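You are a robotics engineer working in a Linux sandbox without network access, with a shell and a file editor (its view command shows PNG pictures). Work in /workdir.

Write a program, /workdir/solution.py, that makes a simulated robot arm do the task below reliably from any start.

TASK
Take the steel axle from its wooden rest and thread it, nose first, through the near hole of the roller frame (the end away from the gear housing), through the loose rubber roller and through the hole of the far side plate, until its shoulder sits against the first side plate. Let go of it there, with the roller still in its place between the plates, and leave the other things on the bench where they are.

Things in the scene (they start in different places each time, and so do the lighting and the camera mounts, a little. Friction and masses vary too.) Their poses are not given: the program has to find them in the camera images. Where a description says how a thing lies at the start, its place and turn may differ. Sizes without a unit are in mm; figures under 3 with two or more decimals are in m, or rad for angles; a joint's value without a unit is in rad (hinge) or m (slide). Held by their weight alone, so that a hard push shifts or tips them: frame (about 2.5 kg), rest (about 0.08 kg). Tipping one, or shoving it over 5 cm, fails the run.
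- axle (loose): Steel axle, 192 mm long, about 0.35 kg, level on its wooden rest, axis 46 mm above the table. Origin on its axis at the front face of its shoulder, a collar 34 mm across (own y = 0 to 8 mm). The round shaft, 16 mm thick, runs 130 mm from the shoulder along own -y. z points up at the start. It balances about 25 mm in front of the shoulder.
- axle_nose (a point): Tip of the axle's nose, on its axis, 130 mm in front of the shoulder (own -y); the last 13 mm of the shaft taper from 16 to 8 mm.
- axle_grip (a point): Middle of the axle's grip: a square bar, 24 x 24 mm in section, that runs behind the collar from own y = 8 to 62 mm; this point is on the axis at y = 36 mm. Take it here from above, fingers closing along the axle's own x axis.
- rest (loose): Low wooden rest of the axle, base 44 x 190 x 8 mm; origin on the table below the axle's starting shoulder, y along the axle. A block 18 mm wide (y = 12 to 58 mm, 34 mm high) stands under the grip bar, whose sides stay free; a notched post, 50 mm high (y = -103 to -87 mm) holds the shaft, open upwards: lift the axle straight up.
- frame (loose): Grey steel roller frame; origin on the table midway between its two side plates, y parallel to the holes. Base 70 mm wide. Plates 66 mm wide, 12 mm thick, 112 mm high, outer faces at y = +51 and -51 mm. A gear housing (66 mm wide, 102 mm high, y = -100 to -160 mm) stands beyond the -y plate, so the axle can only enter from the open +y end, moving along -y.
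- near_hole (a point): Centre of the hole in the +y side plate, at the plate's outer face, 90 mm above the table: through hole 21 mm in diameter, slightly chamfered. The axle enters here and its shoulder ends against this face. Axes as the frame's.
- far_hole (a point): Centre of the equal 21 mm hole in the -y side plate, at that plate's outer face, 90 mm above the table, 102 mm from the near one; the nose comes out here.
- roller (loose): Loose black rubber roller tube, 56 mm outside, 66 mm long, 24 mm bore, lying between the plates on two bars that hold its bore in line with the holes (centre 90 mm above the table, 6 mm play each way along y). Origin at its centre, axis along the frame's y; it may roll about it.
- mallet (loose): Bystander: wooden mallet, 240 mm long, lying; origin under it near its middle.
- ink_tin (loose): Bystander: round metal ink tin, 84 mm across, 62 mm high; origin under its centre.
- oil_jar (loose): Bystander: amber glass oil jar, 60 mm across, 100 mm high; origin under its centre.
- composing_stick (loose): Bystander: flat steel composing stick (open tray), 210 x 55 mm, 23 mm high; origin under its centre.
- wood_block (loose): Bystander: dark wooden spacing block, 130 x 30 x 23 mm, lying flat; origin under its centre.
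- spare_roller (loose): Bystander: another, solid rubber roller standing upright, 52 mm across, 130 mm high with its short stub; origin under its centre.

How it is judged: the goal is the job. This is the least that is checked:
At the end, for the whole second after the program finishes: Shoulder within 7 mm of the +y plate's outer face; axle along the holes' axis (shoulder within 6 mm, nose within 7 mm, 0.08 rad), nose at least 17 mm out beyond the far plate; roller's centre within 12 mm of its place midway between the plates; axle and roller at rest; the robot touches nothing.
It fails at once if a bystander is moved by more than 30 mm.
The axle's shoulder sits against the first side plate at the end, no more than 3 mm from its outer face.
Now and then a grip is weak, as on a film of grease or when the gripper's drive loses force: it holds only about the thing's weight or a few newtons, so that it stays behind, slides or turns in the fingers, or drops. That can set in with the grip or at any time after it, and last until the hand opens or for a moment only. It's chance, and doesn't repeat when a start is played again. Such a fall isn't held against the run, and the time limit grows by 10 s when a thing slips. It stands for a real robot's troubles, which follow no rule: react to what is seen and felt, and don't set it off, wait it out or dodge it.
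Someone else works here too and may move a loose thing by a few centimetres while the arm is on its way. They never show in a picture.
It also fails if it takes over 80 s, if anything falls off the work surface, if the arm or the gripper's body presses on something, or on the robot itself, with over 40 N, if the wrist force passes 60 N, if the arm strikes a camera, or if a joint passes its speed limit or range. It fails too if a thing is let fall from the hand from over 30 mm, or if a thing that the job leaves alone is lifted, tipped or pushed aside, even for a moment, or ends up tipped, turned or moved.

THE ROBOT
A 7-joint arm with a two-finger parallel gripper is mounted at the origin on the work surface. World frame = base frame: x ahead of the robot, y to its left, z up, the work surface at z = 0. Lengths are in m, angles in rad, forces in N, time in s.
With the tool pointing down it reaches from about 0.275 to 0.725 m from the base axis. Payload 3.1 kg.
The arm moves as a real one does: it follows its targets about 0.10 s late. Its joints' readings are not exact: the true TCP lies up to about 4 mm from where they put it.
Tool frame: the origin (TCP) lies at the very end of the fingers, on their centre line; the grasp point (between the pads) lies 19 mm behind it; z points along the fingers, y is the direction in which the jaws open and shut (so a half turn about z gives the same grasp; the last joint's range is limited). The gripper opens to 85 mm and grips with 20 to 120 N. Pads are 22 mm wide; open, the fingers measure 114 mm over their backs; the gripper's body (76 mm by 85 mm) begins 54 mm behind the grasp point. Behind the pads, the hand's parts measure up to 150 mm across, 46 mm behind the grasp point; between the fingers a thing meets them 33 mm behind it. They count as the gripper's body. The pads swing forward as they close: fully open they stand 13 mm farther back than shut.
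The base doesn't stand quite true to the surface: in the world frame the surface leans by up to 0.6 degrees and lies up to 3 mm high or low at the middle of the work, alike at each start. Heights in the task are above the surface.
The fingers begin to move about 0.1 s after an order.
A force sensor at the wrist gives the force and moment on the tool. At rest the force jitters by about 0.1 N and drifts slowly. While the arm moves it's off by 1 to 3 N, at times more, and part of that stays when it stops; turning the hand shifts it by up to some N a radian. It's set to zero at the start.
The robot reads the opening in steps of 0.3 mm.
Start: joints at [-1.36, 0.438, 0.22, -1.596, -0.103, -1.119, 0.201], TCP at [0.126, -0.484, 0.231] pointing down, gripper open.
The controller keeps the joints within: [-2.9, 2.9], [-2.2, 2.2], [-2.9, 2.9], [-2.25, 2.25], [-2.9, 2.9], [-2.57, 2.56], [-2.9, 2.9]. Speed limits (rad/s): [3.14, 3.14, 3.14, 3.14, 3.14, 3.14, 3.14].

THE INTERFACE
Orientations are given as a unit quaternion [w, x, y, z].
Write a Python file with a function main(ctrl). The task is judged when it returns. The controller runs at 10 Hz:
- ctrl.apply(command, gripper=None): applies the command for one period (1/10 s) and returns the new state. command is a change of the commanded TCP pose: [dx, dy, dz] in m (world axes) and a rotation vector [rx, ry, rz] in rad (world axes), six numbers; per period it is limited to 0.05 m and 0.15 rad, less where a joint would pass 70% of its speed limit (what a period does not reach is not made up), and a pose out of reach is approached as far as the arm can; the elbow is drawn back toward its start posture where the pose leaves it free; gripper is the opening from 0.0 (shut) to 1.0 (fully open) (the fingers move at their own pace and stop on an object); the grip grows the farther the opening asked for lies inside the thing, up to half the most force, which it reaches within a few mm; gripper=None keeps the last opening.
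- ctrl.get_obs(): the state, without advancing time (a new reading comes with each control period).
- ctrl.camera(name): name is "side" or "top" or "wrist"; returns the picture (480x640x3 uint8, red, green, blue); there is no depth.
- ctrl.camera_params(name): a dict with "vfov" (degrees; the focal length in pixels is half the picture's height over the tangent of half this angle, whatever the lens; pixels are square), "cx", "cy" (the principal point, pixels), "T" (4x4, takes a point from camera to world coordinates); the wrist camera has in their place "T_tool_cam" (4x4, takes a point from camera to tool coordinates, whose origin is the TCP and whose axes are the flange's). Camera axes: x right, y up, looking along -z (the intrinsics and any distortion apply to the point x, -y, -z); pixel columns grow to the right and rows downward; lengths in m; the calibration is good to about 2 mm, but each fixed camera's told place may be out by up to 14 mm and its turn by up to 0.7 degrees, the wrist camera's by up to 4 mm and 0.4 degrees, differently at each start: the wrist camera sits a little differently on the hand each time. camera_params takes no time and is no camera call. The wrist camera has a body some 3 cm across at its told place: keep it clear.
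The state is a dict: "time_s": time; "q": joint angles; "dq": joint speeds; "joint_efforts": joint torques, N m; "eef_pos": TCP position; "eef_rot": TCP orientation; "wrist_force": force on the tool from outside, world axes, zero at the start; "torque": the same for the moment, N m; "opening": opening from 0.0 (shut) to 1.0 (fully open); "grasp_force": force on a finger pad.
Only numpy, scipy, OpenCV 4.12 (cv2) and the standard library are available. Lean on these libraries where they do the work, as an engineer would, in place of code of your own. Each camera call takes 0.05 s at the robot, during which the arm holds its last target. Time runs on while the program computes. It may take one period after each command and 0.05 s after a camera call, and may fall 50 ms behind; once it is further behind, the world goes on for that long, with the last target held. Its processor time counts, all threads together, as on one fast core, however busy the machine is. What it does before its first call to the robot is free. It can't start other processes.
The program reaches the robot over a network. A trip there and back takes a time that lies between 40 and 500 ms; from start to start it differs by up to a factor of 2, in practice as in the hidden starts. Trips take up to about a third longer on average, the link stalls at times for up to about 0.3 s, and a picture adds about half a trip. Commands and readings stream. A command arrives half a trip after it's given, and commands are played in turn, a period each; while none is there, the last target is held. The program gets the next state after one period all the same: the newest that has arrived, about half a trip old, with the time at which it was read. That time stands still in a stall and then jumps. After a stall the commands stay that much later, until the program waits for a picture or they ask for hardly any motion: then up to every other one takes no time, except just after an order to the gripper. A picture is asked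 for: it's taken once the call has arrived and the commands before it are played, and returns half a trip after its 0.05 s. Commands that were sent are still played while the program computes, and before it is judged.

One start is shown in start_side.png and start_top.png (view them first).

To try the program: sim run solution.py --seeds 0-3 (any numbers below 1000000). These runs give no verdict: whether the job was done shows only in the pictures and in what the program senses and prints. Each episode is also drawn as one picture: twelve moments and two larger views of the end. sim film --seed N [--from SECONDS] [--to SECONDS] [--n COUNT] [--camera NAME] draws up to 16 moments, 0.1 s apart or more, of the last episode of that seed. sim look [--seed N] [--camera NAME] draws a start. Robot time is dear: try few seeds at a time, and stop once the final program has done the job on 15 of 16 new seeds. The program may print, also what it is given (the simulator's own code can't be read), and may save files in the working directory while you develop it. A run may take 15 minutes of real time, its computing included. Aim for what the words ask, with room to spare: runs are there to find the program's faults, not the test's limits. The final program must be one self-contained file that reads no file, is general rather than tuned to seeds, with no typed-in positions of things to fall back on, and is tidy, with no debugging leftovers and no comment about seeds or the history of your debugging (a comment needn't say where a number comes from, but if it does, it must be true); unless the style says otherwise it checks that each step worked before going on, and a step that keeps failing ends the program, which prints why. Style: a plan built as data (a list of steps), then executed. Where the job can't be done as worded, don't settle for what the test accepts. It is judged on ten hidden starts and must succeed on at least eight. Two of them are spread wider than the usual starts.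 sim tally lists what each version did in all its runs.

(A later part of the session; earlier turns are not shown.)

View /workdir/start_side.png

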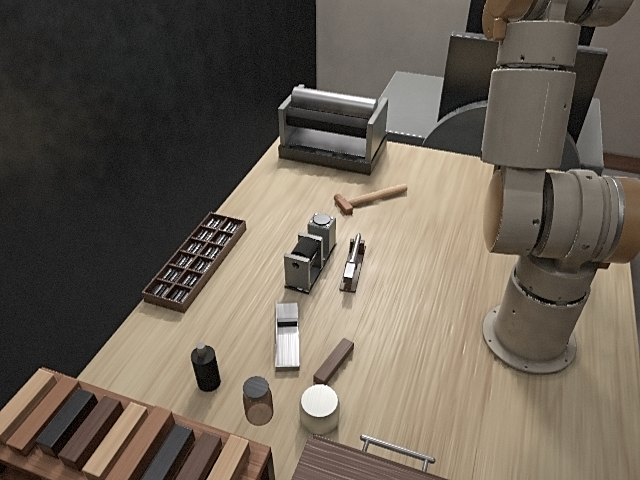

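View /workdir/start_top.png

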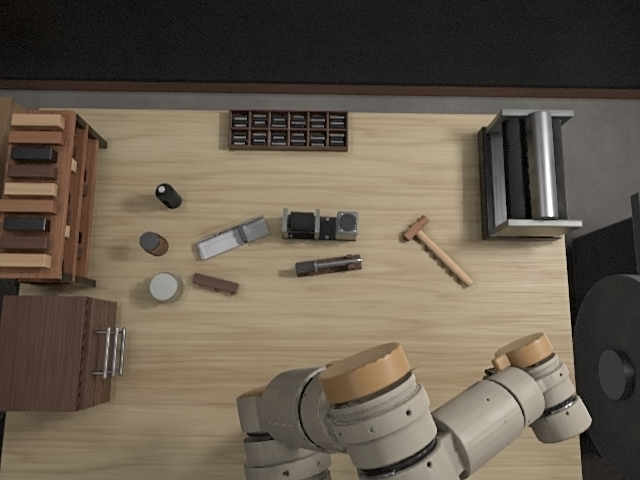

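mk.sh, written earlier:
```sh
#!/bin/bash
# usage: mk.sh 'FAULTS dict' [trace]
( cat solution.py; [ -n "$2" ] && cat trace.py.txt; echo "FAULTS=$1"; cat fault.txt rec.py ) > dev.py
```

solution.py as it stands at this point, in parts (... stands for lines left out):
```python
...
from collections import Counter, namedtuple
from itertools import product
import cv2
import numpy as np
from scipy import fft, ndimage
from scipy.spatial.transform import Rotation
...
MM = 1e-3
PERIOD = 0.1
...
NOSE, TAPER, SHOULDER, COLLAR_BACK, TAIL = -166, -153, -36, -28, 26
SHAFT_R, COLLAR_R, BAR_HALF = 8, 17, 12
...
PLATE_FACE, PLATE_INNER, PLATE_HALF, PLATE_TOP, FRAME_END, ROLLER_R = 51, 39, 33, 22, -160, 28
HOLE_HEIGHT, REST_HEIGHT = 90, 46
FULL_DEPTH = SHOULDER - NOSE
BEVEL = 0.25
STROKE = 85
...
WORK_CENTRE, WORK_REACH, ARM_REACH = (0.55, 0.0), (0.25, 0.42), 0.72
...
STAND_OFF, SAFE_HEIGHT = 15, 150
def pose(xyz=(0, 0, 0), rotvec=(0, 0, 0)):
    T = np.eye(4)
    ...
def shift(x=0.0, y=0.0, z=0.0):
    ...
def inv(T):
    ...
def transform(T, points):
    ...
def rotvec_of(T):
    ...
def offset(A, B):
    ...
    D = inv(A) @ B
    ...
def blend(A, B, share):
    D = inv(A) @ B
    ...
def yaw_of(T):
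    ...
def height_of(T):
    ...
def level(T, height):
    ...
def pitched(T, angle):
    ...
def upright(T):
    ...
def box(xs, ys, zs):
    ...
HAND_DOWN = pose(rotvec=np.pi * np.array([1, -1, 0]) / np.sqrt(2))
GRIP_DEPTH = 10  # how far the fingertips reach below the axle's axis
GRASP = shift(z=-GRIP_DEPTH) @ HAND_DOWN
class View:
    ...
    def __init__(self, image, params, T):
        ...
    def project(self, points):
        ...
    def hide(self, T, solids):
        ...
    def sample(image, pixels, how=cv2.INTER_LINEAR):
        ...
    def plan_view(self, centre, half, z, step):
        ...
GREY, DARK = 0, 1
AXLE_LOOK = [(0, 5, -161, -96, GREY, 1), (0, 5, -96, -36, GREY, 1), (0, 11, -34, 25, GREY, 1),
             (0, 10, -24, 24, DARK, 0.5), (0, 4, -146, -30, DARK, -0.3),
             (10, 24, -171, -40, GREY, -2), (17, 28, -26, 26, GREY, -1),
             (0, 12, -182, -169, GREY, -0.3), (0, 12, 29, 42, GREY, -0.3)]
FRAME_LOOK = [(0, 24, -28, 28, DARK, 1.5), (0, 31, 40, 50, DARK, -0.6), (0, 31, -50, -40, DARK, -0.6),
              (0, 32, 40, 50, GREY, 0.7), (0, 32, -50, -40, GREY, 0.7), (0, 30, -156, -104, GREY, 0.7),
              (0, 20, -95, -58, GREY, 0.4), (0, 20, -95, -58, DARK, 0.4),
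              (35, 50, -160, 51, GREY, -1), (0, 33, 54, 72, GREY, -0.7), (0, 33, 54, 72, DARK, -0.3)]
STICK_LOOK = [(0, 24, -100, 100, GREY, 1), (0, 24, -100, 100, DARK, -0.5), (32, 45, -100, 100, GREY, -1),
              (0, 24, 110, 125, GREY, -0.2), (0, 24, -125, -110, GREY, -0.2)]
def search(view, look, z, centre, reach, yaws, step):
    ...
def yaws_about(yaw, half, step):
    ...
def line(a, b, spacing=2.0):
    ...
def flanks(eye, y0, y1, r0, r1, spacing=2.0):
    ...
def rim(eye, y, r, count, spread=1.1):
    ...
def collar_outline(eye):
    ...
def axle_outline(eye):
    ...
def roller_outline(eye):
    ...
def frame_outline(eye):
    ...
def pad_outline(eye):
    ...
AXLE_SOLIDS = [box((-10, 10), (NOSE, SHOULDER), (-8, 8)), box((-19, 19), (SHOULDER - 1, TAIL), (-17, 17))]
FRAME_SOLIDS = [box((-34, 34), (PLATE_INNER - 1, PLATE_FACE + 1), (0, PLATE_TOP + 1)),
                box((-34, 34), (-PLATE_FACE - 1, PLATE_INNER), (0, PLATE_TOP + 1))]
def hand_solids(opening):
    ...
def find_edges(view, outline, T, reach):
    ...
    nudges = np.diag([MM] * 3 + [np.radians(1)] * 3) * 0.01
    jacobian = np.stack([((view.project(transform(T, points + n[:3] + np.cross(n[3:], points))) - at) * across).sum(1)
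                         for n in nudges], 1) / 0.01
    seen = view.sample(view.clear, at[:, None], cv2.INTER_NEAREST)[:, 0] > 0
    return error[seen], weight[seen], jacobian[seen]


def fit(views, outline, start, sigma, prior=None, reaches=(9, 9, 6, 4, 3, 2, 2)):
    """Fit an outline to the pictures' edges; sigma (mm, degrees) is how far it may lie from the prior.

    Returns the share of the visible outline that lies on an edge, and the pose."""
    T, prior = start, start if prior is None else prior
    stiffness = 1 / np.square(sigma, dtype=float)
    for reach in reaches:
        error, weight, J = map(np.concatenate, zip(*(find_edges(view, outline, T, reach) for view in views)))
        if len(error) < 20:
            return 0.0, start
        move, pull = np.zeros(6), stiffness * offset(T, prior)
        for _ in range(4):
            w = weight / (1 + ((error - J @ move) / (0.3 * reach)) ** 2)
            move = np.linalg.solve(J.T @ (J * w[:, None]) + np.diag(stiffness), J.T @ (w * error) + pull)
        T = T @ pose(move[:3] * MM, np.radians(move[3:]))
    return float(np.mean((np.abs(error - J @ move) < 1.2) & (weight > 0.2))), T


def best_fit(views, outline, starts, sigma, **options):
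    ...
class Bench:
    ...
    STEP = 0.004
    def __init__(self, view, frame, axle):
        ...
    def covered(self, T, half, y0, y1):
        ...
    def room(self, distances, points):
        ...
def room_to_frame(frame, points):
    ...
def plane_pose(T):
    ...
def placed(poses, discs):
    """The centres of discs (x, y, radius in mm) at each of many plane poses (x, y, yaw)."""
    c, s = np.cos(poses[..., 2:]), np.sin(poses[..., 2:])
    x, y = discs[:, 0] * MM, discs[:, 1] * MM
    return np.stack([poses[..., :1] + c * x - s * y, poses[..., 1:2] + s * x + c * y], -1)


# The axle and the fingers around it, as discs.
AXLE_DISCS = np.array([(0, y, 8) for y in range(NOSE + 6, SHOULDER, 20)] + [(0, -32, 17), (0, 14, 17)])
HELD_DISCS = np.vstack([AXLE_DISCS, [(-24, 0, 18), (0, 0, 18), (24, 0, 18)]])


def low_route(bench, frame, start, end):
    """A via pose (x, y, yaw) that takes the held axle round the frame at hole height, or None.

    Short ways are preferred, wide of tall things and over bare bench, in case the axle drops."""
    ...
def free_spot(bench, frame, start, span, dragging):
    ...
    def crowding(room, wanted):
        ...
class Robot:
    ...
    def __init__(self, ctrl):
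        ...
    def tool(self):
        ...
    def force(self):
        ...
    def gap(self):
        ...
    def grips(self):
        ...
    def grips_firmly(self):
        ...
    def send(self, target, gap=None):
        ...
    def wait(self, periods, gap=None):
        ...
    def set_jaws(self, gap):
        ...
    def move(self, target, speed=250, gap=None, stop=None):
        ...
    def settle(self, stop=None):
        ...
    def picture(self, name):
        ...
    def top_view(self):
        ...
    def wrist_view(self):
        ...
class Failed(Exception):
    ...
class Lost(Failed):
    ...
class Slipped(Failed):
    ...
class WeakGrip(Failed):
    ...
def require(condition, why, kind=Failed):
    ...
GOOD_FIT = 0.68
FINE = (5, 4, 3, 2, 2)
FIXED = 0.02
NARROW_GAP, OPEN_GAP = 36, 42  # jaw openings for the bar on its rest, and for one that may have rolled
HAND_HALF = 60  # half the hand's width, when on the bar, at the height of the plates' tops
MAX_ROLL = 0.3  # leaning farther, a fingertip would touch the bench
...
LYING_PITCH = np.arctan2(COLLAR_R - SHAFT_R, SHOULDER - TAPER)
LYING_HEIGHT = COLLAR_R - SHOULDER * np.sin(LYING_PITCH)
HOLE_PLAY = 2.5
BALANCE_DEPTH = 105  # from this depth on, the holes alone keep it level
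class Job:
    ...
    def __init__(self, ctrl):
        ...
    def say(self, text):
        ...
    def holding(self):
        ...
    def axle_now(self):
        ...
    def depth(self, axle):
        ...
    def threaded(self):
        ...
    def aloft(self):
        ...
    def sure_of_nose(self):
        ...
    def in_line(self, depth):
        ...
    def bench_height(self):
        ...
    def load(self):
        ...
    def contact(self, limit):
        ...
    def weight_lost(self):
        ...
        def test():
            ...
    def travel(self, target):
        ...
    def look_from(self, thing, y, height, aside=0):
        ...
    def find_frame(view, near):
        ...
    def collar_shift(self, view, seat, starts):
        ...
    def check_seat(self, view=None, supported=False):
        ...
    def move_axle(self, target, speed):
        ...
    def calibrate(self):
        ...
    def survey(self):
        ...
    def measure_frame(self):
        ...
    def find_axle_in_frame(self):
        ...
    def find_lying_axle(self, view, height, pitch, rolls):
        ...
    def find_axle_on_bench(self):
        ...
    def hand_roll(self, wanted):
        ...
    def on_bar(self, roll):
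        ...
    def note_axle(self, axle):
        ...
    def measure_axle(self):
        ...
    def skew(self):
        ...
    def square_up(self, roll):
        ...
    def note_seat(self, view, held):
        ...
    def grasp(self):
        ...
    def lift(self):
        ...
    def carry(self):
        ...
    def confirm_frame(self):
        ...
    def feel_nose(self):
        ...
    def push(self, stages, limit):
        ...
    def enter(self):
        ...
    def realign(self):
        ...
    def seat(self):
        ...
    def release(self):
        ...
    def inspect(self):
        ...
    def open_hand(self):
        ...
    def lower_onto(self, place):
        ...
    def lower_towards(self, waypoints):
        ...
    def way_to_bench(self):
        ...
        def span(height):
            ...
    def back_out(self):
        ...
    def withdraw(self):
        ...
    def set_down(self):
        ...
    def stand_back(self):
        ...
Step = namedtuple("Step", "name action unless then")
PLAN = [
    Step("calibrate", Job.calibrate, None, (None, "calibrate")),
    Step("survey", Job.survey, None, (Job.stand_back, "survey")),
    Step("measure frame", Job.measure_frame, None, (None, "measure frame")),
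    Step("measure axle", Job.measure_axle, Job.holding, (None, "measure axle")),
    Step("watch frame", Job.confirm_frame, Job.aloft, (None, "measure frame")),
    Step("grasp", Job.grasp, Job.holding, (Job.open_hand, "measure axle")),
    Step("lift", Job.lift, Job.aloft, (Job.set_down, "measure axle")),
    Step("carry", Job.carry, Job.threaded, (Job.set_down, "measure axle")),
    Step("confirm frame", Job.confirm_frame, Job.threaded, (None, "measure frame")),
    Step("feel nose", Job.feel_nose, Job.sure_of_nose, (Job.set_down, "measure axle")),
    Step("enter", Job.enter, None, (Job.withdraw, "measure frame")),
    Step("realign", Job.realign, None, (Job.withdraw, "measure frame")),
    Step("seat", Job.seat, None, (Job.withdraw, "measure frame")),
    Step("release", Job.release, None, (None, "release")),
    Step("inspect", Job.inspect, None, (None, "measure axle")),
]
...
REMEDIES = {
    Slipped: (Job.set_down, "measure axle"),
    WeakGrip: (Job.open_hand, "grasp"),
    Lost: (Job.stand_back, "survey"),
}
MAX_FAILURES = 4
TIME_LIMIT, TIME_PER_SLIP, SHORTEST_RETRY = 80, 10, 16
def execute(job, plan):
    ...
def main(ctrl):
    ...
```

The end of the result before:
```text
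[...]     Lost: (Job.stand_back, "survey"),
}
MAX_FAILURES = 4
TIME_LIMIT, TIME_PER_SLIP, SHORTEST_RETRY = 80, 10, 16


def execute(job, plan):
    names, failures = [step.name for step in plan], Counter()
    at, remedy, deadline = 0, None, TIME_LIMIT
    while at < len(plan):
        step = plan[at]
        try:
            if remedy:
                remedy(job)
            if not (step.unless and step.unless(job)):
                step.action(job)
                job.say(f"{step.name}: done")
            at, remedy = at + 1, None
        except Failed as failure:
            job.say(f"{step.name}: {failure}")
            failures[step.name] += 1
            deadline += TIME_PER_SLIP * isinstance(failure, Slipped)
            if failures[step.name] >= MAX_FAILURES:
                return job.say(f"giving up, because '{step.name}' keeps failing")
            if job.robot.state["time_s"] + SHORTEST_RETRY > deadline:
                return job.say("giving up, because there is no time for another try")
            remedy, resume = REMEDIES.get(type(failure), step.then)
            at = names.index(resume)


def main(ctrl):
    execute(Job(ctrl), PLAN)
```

```bash
cd /workdir && cp solution.py sol_before_tidy.py && python3 - <<'E'
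s=open('solution.py').read()
assert 'prior=' not in s.replace('prior=None','')
s=s.replace("def fit(views, outline, start, sigma, prior=None, reaches=","def fit(views, outline, start, sigma, reaches=")
s=s.replace("is how far it may lie from the prior.","is how far it may lie from the start.")
s=s.replace("""    T, prior = start, start if prior is None else prior
    stiffness = 1 / np.square(sigma, dtype=float)
""","""    T, stiffness = start, 1 / np.square(sigma, dtype=float)
""")
s=s.replace("stiffness * offset(T, prior)","stiffness * offset(T, start)")
s=s.replace("""AXLE_DISCS = np.array([(0, y, 8) for y in range(NOSE + 6, SHOULDER, 20)] + [(0, -32, 17), (0, 14, 17)])
HELD_DISCS = np.vstack([AXLE_DISCS, [(-24, 0, 18), (0, 0, 18), (24, 0, 18)]])""",
"""HELD_DISCS = np.array([*((0, y, 8) for y in range(NOSE + 6, SHOULDER, 20)), (0, -32, 17), (0, 14, 17),
                       (-24, 0, 18), (0, 0, 18), (24, 0, 18)])""")
open('solution.py','w').write(s)
E
grep -n "prior\|AXLE_DISCS" solution.py; python3 -c "import solution; print(solution.HELD_DISCS.shape)"; awk 'length>120' solution.py; cat summ.py; sim run solution.py --seeds 100-103 > f1.txt 2>&1; cat f1.txt
```

```text
(12, 3)
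import sys,re
for blk in re.split(r'\n(?=seed \d+: )',open(sys.argv[1]).read()):
    L=blk.split('\n'); print(L[0],re.search(r"'wrist_N': [\d.]+",blk).group(0),L[3].strip() if 'pkl' in L[3] else '', L[1] if 'peaks' not in L[1] else '')
    q=lambda n:' '.join(re.findall(n+r' (\d\.\d\d)',blk))
    if 'best' in blk:
        print('    frame',q('frame_outline'),'| axle',q('axle_outline'),'| collar',q('collar_outline'),'| top',q('search 11'))
        print('    shift',' '.join(re.findall(r'collar_outline.*d \[ *\S+ +(\S+)',blk)))
    for l in L[1:]:
        if (re.search(r'^ +[\d.]+ s ',l) and not l.endswith('done')) or 'Error' in l or 'File' in l: print(l)
seed 100: ran (34.12 s, 0.62 s of it while the program computed)
  peaks (forces smoothed over 0.04 s; joint_speed as a share of its limit): {'wrist_N': 8.65, 'joint_speed': 0.38}
  printed:
      0.3 s  calibrate: done
      0.8 s  survey: done
      6.2 s  measure frame: done
     10.8 s  measure axle: done
     11.2 s  watch frame: done
     14.4 s  grasp: done
     16.1 s  lift: done
     18.8 s  carry: done
     19.3 s  confirm frame: done
     24.6 s  enter: done
     25.3 s  realign: done
     29.3 s  seat: done
     30.1 s  release: done
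     32.5 s  the shoulder is 0.1 mm from the plate
     32.5 s  inspect: done
seed 101: ran (37.55 s, 0.58 s of it while the program computed)
  peaks (forces smoothed over 0.04 s; joint_speed as a share of its limit): {'wrist_N': 8.67, 'joint_speed': 0.32}
  printed:
      0.3 s  calibrate: done
      0.9 s  survey: done
      7.6 s  measure frame: done
     12.1 s  measure axle: done
     12.6 s  watch frame: done
     15.8 s  grasp: done
     17.6 s  lift: done
     22.3 s  carry: done
     22.8 s  confirm frame: done
     27.7 s  enter: done
     28.5 s  realign: done
     32.5 s  seat: done
     33.4 s  release: done
     35.9 s  the shoulder is 0.5 mm from the plate
     35.9 s  inspect: done
seed 102: ran (34.11 s, 0.58 s of it while the program computed)
  peaks (forces smoothed over 0.04 s; joint_speed as a share of its limit): {'wrist_N': 7.63, 'joint_speed': 0.33}
  printed:
      0.3 s  calibrate: done
      0.7 s  survey: done
      6.4 s  measure frame: done
     10.3 s  measure axle: done
     10.7 s  watch frame: done
     13.7 s  grasp: done
     15.4 s  lift: done
     19.8 s  carry: done
     20.1 s  confirm frame: done
     25.0 s  enter: done
     25.7 s  realign: done
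     29.5 s  seat: done
     30.2 s  release: done
     32.5 s  the shoulder is 0.4 mm from the plate
     32.5 s  inspect: done
seed 103: ran (35.39 s, 0.67 s of it while the program computed)
  peaks (forces smoothed over 0.04 s; joint_speed as a share of its limit): {'wrist_N': 8.69, 'joint_speed': 0.32}
  printed:
      0.3 s  calibrate: done
      0.8 s  survey: done
      7.2 s  measure frame: done
     11.1 s  measure axle: done
     11.5 s  watch frame: done
     14.7 s  grasp: done
     16.4 s  lift: done
     20.7 s  carry: done
     21.1 s  confirm frame: done
     26.1 s  enter: done
     26.8 s  realign: done
     30.6 s  seat: done
     31.3 s  release: done
     33.7 s  the shoulder is 0.6 mm from the plate
     33.7 s  inspect: done
seed 100 drawn, picture: /workdir/pics/film_52_100.png
seed 101 drawn, picture: /workdir/pics/film_52_101.png
seed 102 drawn, picture: /workdir/pics/film_52_102.png
seed 103 drawn, picture: /workdir/pics/film_52_103.png
4 run
```

View /workdir/pics/film_52_101.png

```bash
cd /workdir && sim run solution.py --seeds 104-107 > f2.txt 2>&1; grep -v ": done" f2.txt
```

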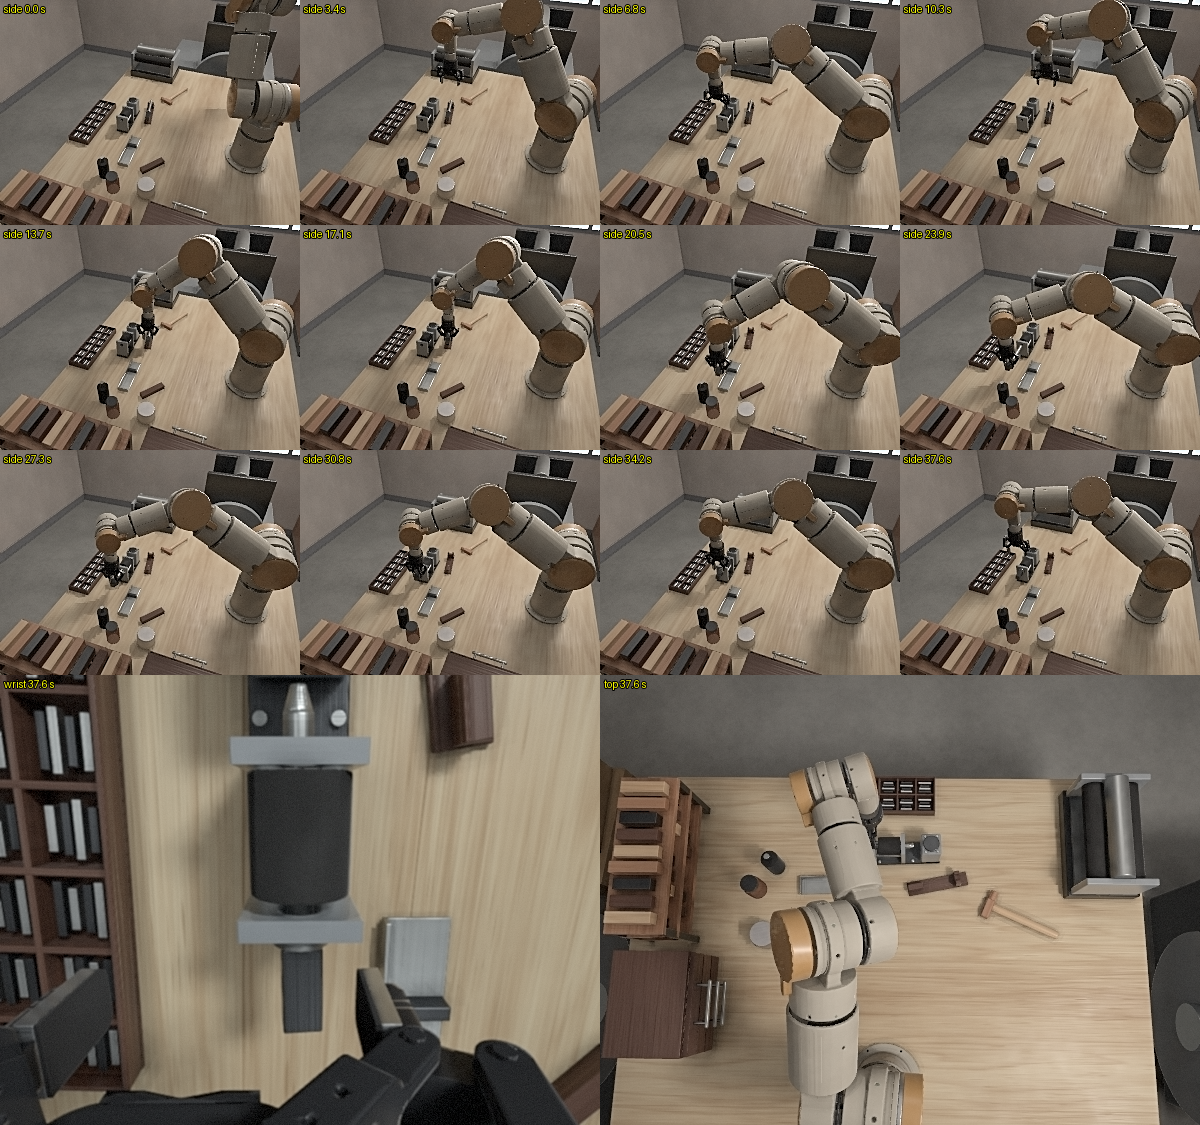

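```text
seed 104: ran (33.79 s, 0.59 s of it while the program computed)
  peaks (forces smoothed over 0.04 s; joint_speed as a share of its limit): {'wrist_N': 8.89, 'joint_speed': 0.4}
  printed:
     32.2 s  the shoulder is -0.2 mm from the plate
seed 105: ran (36.08 s, 0.7 s of it while the program computed)
  peaks (forces smoothed over 0.04 s; joint_speed as a share of its limit): {'wrist_N': 7.97, 'joint_speed': 0.37}
  printed:
     34.5 s  the shoulder is 0.4 mm from the plate
seed 106: ran (74.78 s, 3.13 s of it while the program computed)
  peaks (forces smoothed over 0.04 s; joint_speed as a share of its limit): {'wrist_N': 8.98, 'joint_speed': 0.32}
  printed:
     18.6 s  carry: the axle has turned or slid in the fingers
     37.1 s  carry: the axle has turned or slid in the fingers
     55.3 s  carry: the axle has turned or slid in the fingers
     73.4 s  carry: the axle has turned or slid in the fingers
     73.4 s  giving up, because 'carry' keeps failing
seed 107: ran (36.16 s, 0.77 s of it while the program computed)
  peaks (forces smoothed over 0.04 s; joint_speed as a share of its limit): {'wrist_N': 7.89, 'joint_speed': 0.33}
  printed:
     13.7 s  grasp: the grip is weak
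     34.5 s  the shoulder is 0.4 mm from the plate
seed 104 drawn, picture: /workdir/pics/film_56_104.png
seed 105 drawn, picture: /workdir/pics/film_56_105.png
seed 106 drawn, picture: /workdir/pics/film_56_106.png
seed 107 drawn, picture: /workdir/pics/film_56_107.png
4 run
```

View /workdir/pics/film_56_106.png

```bash
cd /workdir && sed -n '/seed 106: ran/,/seed 107: ran/p' f2.txt; sim film --seed 106 --from 15 --to 19 --n 6 --camera wrist; cat mk.sh; cat dbg.py; ls
```

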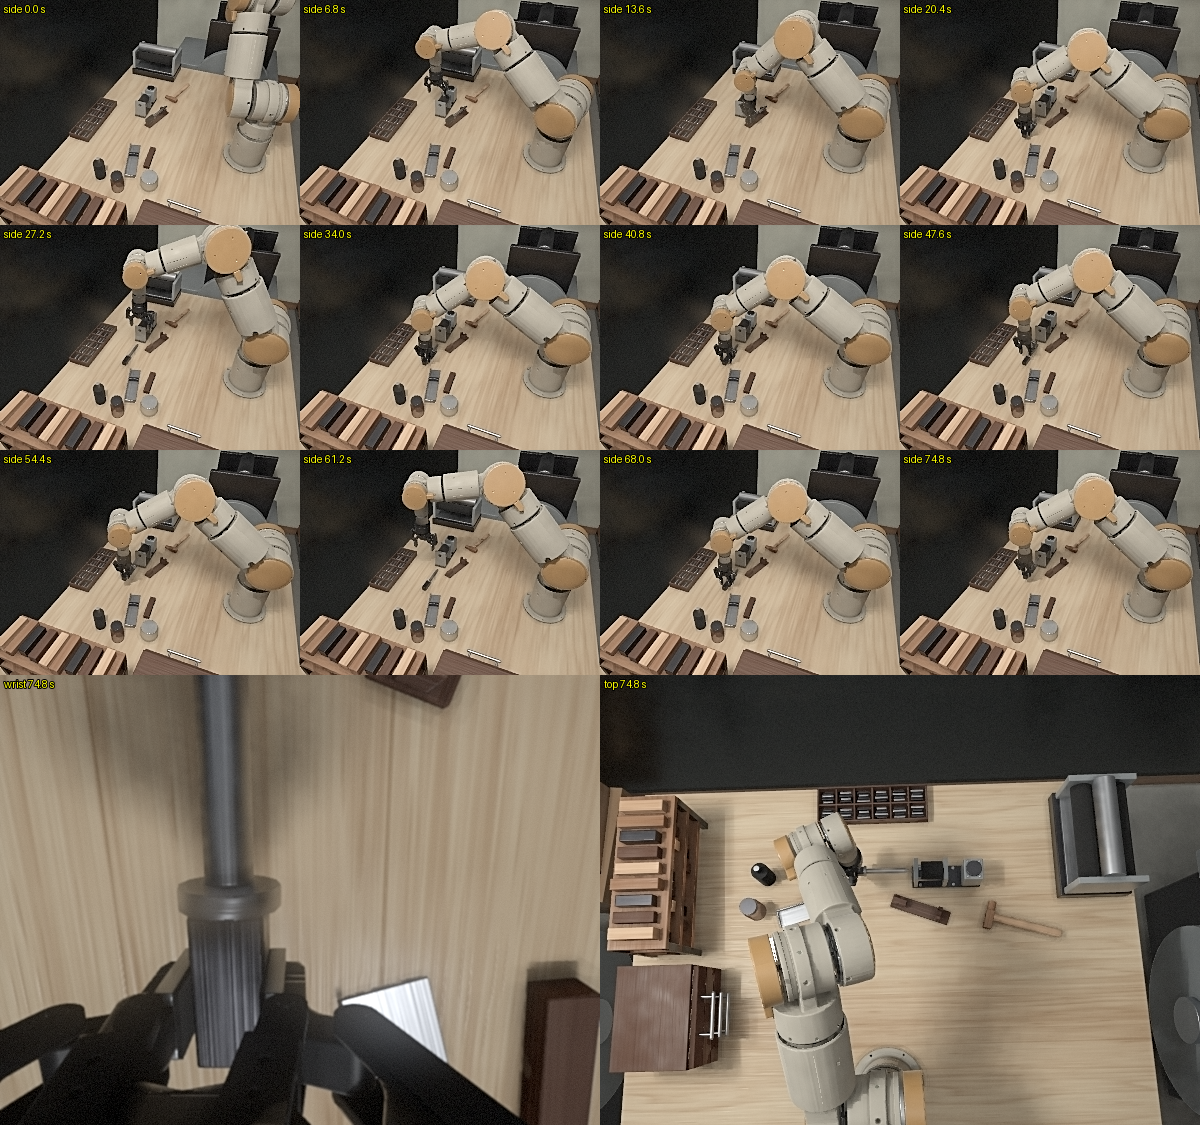

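```text
seed 106: ran (74.78 s, 3.13 s of it while the program computed)
  peaks (forces smoothed over 0.04 s; joint_speed as a share of its limit): {'wrist_N': 8.98, 'joint_speed': 0.32}
  printed:
      0.3 s  calibrate: done
      0.7 s  survey: done
      6.7 s  measure frame: done
     10.4 s  measure axle: done
     10.8 s  watch frame: done
     13.9 s  grasp: done
     15.6 s  lift: done
     18.6 s  carry: the axle has turned or slid in the fingers
     30.1 s  measure axle: done
     30.5 s  watch frame: done
     33.7 s  grasp: done
     35.6 s  lift: done
     37.1 s  carry: the axle has turned or slid in the fingers
     48.4 s  measure axle: done
     48.7 s  watch frame: done
     51.9 s  grasp: done
     53.9 s  lift: done
     55.3 s  carry: the axle has turned or slid in the fingers
     66.4 s  measure axle: done
     66.8 s  watch frame: done
     70.0 s  grasp: done
     71.9 s  lift: done
     73.4 s  carry: the axle has turned or slid in the fingers
     73.4 s  giving up, because 'carry' keeps failing
seed 107: ran (36.16 s, 0.77 s of it while the program computed)
picture: /workdir/pics/part_1_106.png
#!/bin/bash
# usage: mk.sh 'FAULTS dict' [trace]
( cat solution.py; [ -n "$2" ] && cat trace.py.txt; echo "FAULTS=$1"; cat fault.txt rec.py ) > dev.py
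import cv2,numpy as np,pickle,importlib,sys,os
S_=importlib.import_module(os.environ.get('MOD','solution'))
globals().update({k:v for k,v in vars(S_).items() if not k.startswith('__')})
np.set_printoptions(precision=2,suppress=True,linewidth=200)
def opose(o): return pose(o['eef_pos'],Rotation.from_quat(np.roll(o['eef_rot'],-1)).as_rotvec())
def load(n): return pickle.load(open(f'd/r_{n}.pkl','rb'))
def wview(L,i,mount=None):
    n,im,o=L['shots'][i]; W=L['P']['wrist']; T=opose(o)
    v=View(im,W,T@(W['T_tool_cam'] if mount is None else mount)); v.hide(T,hand_solids(o['opening'])); v.tool=T; return v
def show(T): return offset(np.eye(4),T)
def draw(v,outline,T,S=2,pr=True,crop=True,reach=3):
    pieces=outline(transform(inv(T),v.T[:3,3])/MM)
    pts,tan=(np.vstack(p)*MM for p in zip(*pieces)); ids=np.concatenate([[i]*len(p[0]) for i,p in enumerate(pieces)])
    at=v.project(transform(T,pts)); al=v.project(transform(T,pts+.1*tan))-at; al/=np.linalg.norm(al,axis=1,keepdims=True); n=al[:,::-1]*[-1,1]
    seen=v.sample(v.clear,at[:,None],cv2.INTER_NEAREST)[:,0]>0
    e,w,J=find_edges(v,outline,T,reach)[:3]; at,n,ids=at[seen],n[seen],ids[seen]
    im=(255*(v.rgb[...,::-1]/255)**.7); im[v.clear==0]*=[1,.7,.7]
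    im=cv2.resize(im.clip(0,255).astype('u1'),None,fx=S,fy=S,interpolation=cv2.INTER_CUBIC)
    for a,nn,ee,ww in zip(at,n,e,w):
        cv2.circle(im,tuple(((a+.5)*S-.5).round().astype(int)),1,(0,0,255),-1)
        if ww>.2: cv2.circle(im,tuple(((a+nn*ee+.5)*S-.5).round().astype(int)),1,(0,255,0),-1)
    if pr: print('   ',' '.join('%d:%.2f'%(i,np.median(e[ids==i])) for i in np.unique(ids)))
    if crop and len(at):
        lo=np.maximum(at.min(0)-25,0).astype(int)*S; hi=(at.max(0)+25).astype(int)*S
        im=im[lo[1]:hi[1],lo[0]:hi[0]]
    return im
def mosaic(ims,name='m.png',cols=99):
    rows=[]
    for k in range(0,len(ims),cols):
        H=max(i.shape[0] for i in ims[k:k+cols])
        rows.append(np.hstack([np.pad(i,((0,H-i.shape[0]),(0,4),(0,0))) for i in ims[k:k+cols]]))
    W=max(r.shape[1] for r in rows)
    cv2.imwrite(name,np.vstack([np.pad(r,((0,4),(0,W-r.shape[1]),(0,0))) for r in rows]))
def mount_of(L):
    W=L['P']['wrist']; im=[s for s in L['shots'] if s[0]=='wrist'][0][1]; v=View(im,W,W['T_tool_cam'])
    q,X=best_fit([v],pad_outline,[shift(x,y) for x in (-2.5,0,2.5) for y in (-2.5,0,2.5)],(3,3,3,.01,.01,.01)); return inv(X)@W['T_tool_cam']
def tview(L,i): return View(L['shots'][i][1],L['P']['top'],L['P']['top']['T'])
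def shots(L): print([(i,s[0],round(s[2]['time_s'],1)) for i,s in enumerate(L['shots'])])
base.py
d
dbg.py
dev.py
f1.txt
f2.txt
fault.txt
hook2.txt
log1.txt
log2.txt
m.png
m2.png
mk.sh
nominal.py
pics
plot.py
probe.py
probehook.py
rec.py
rf.sh
sol_before_tidy.py
solution.py
start_side.png
start_top.png
summ.py
t1.py
t10.py
t11.py
t2.py
t3.py
t4.py
t5.py
t6.py
t7.py
t8.py
t9.py
trace.py.txt
vis.py
```

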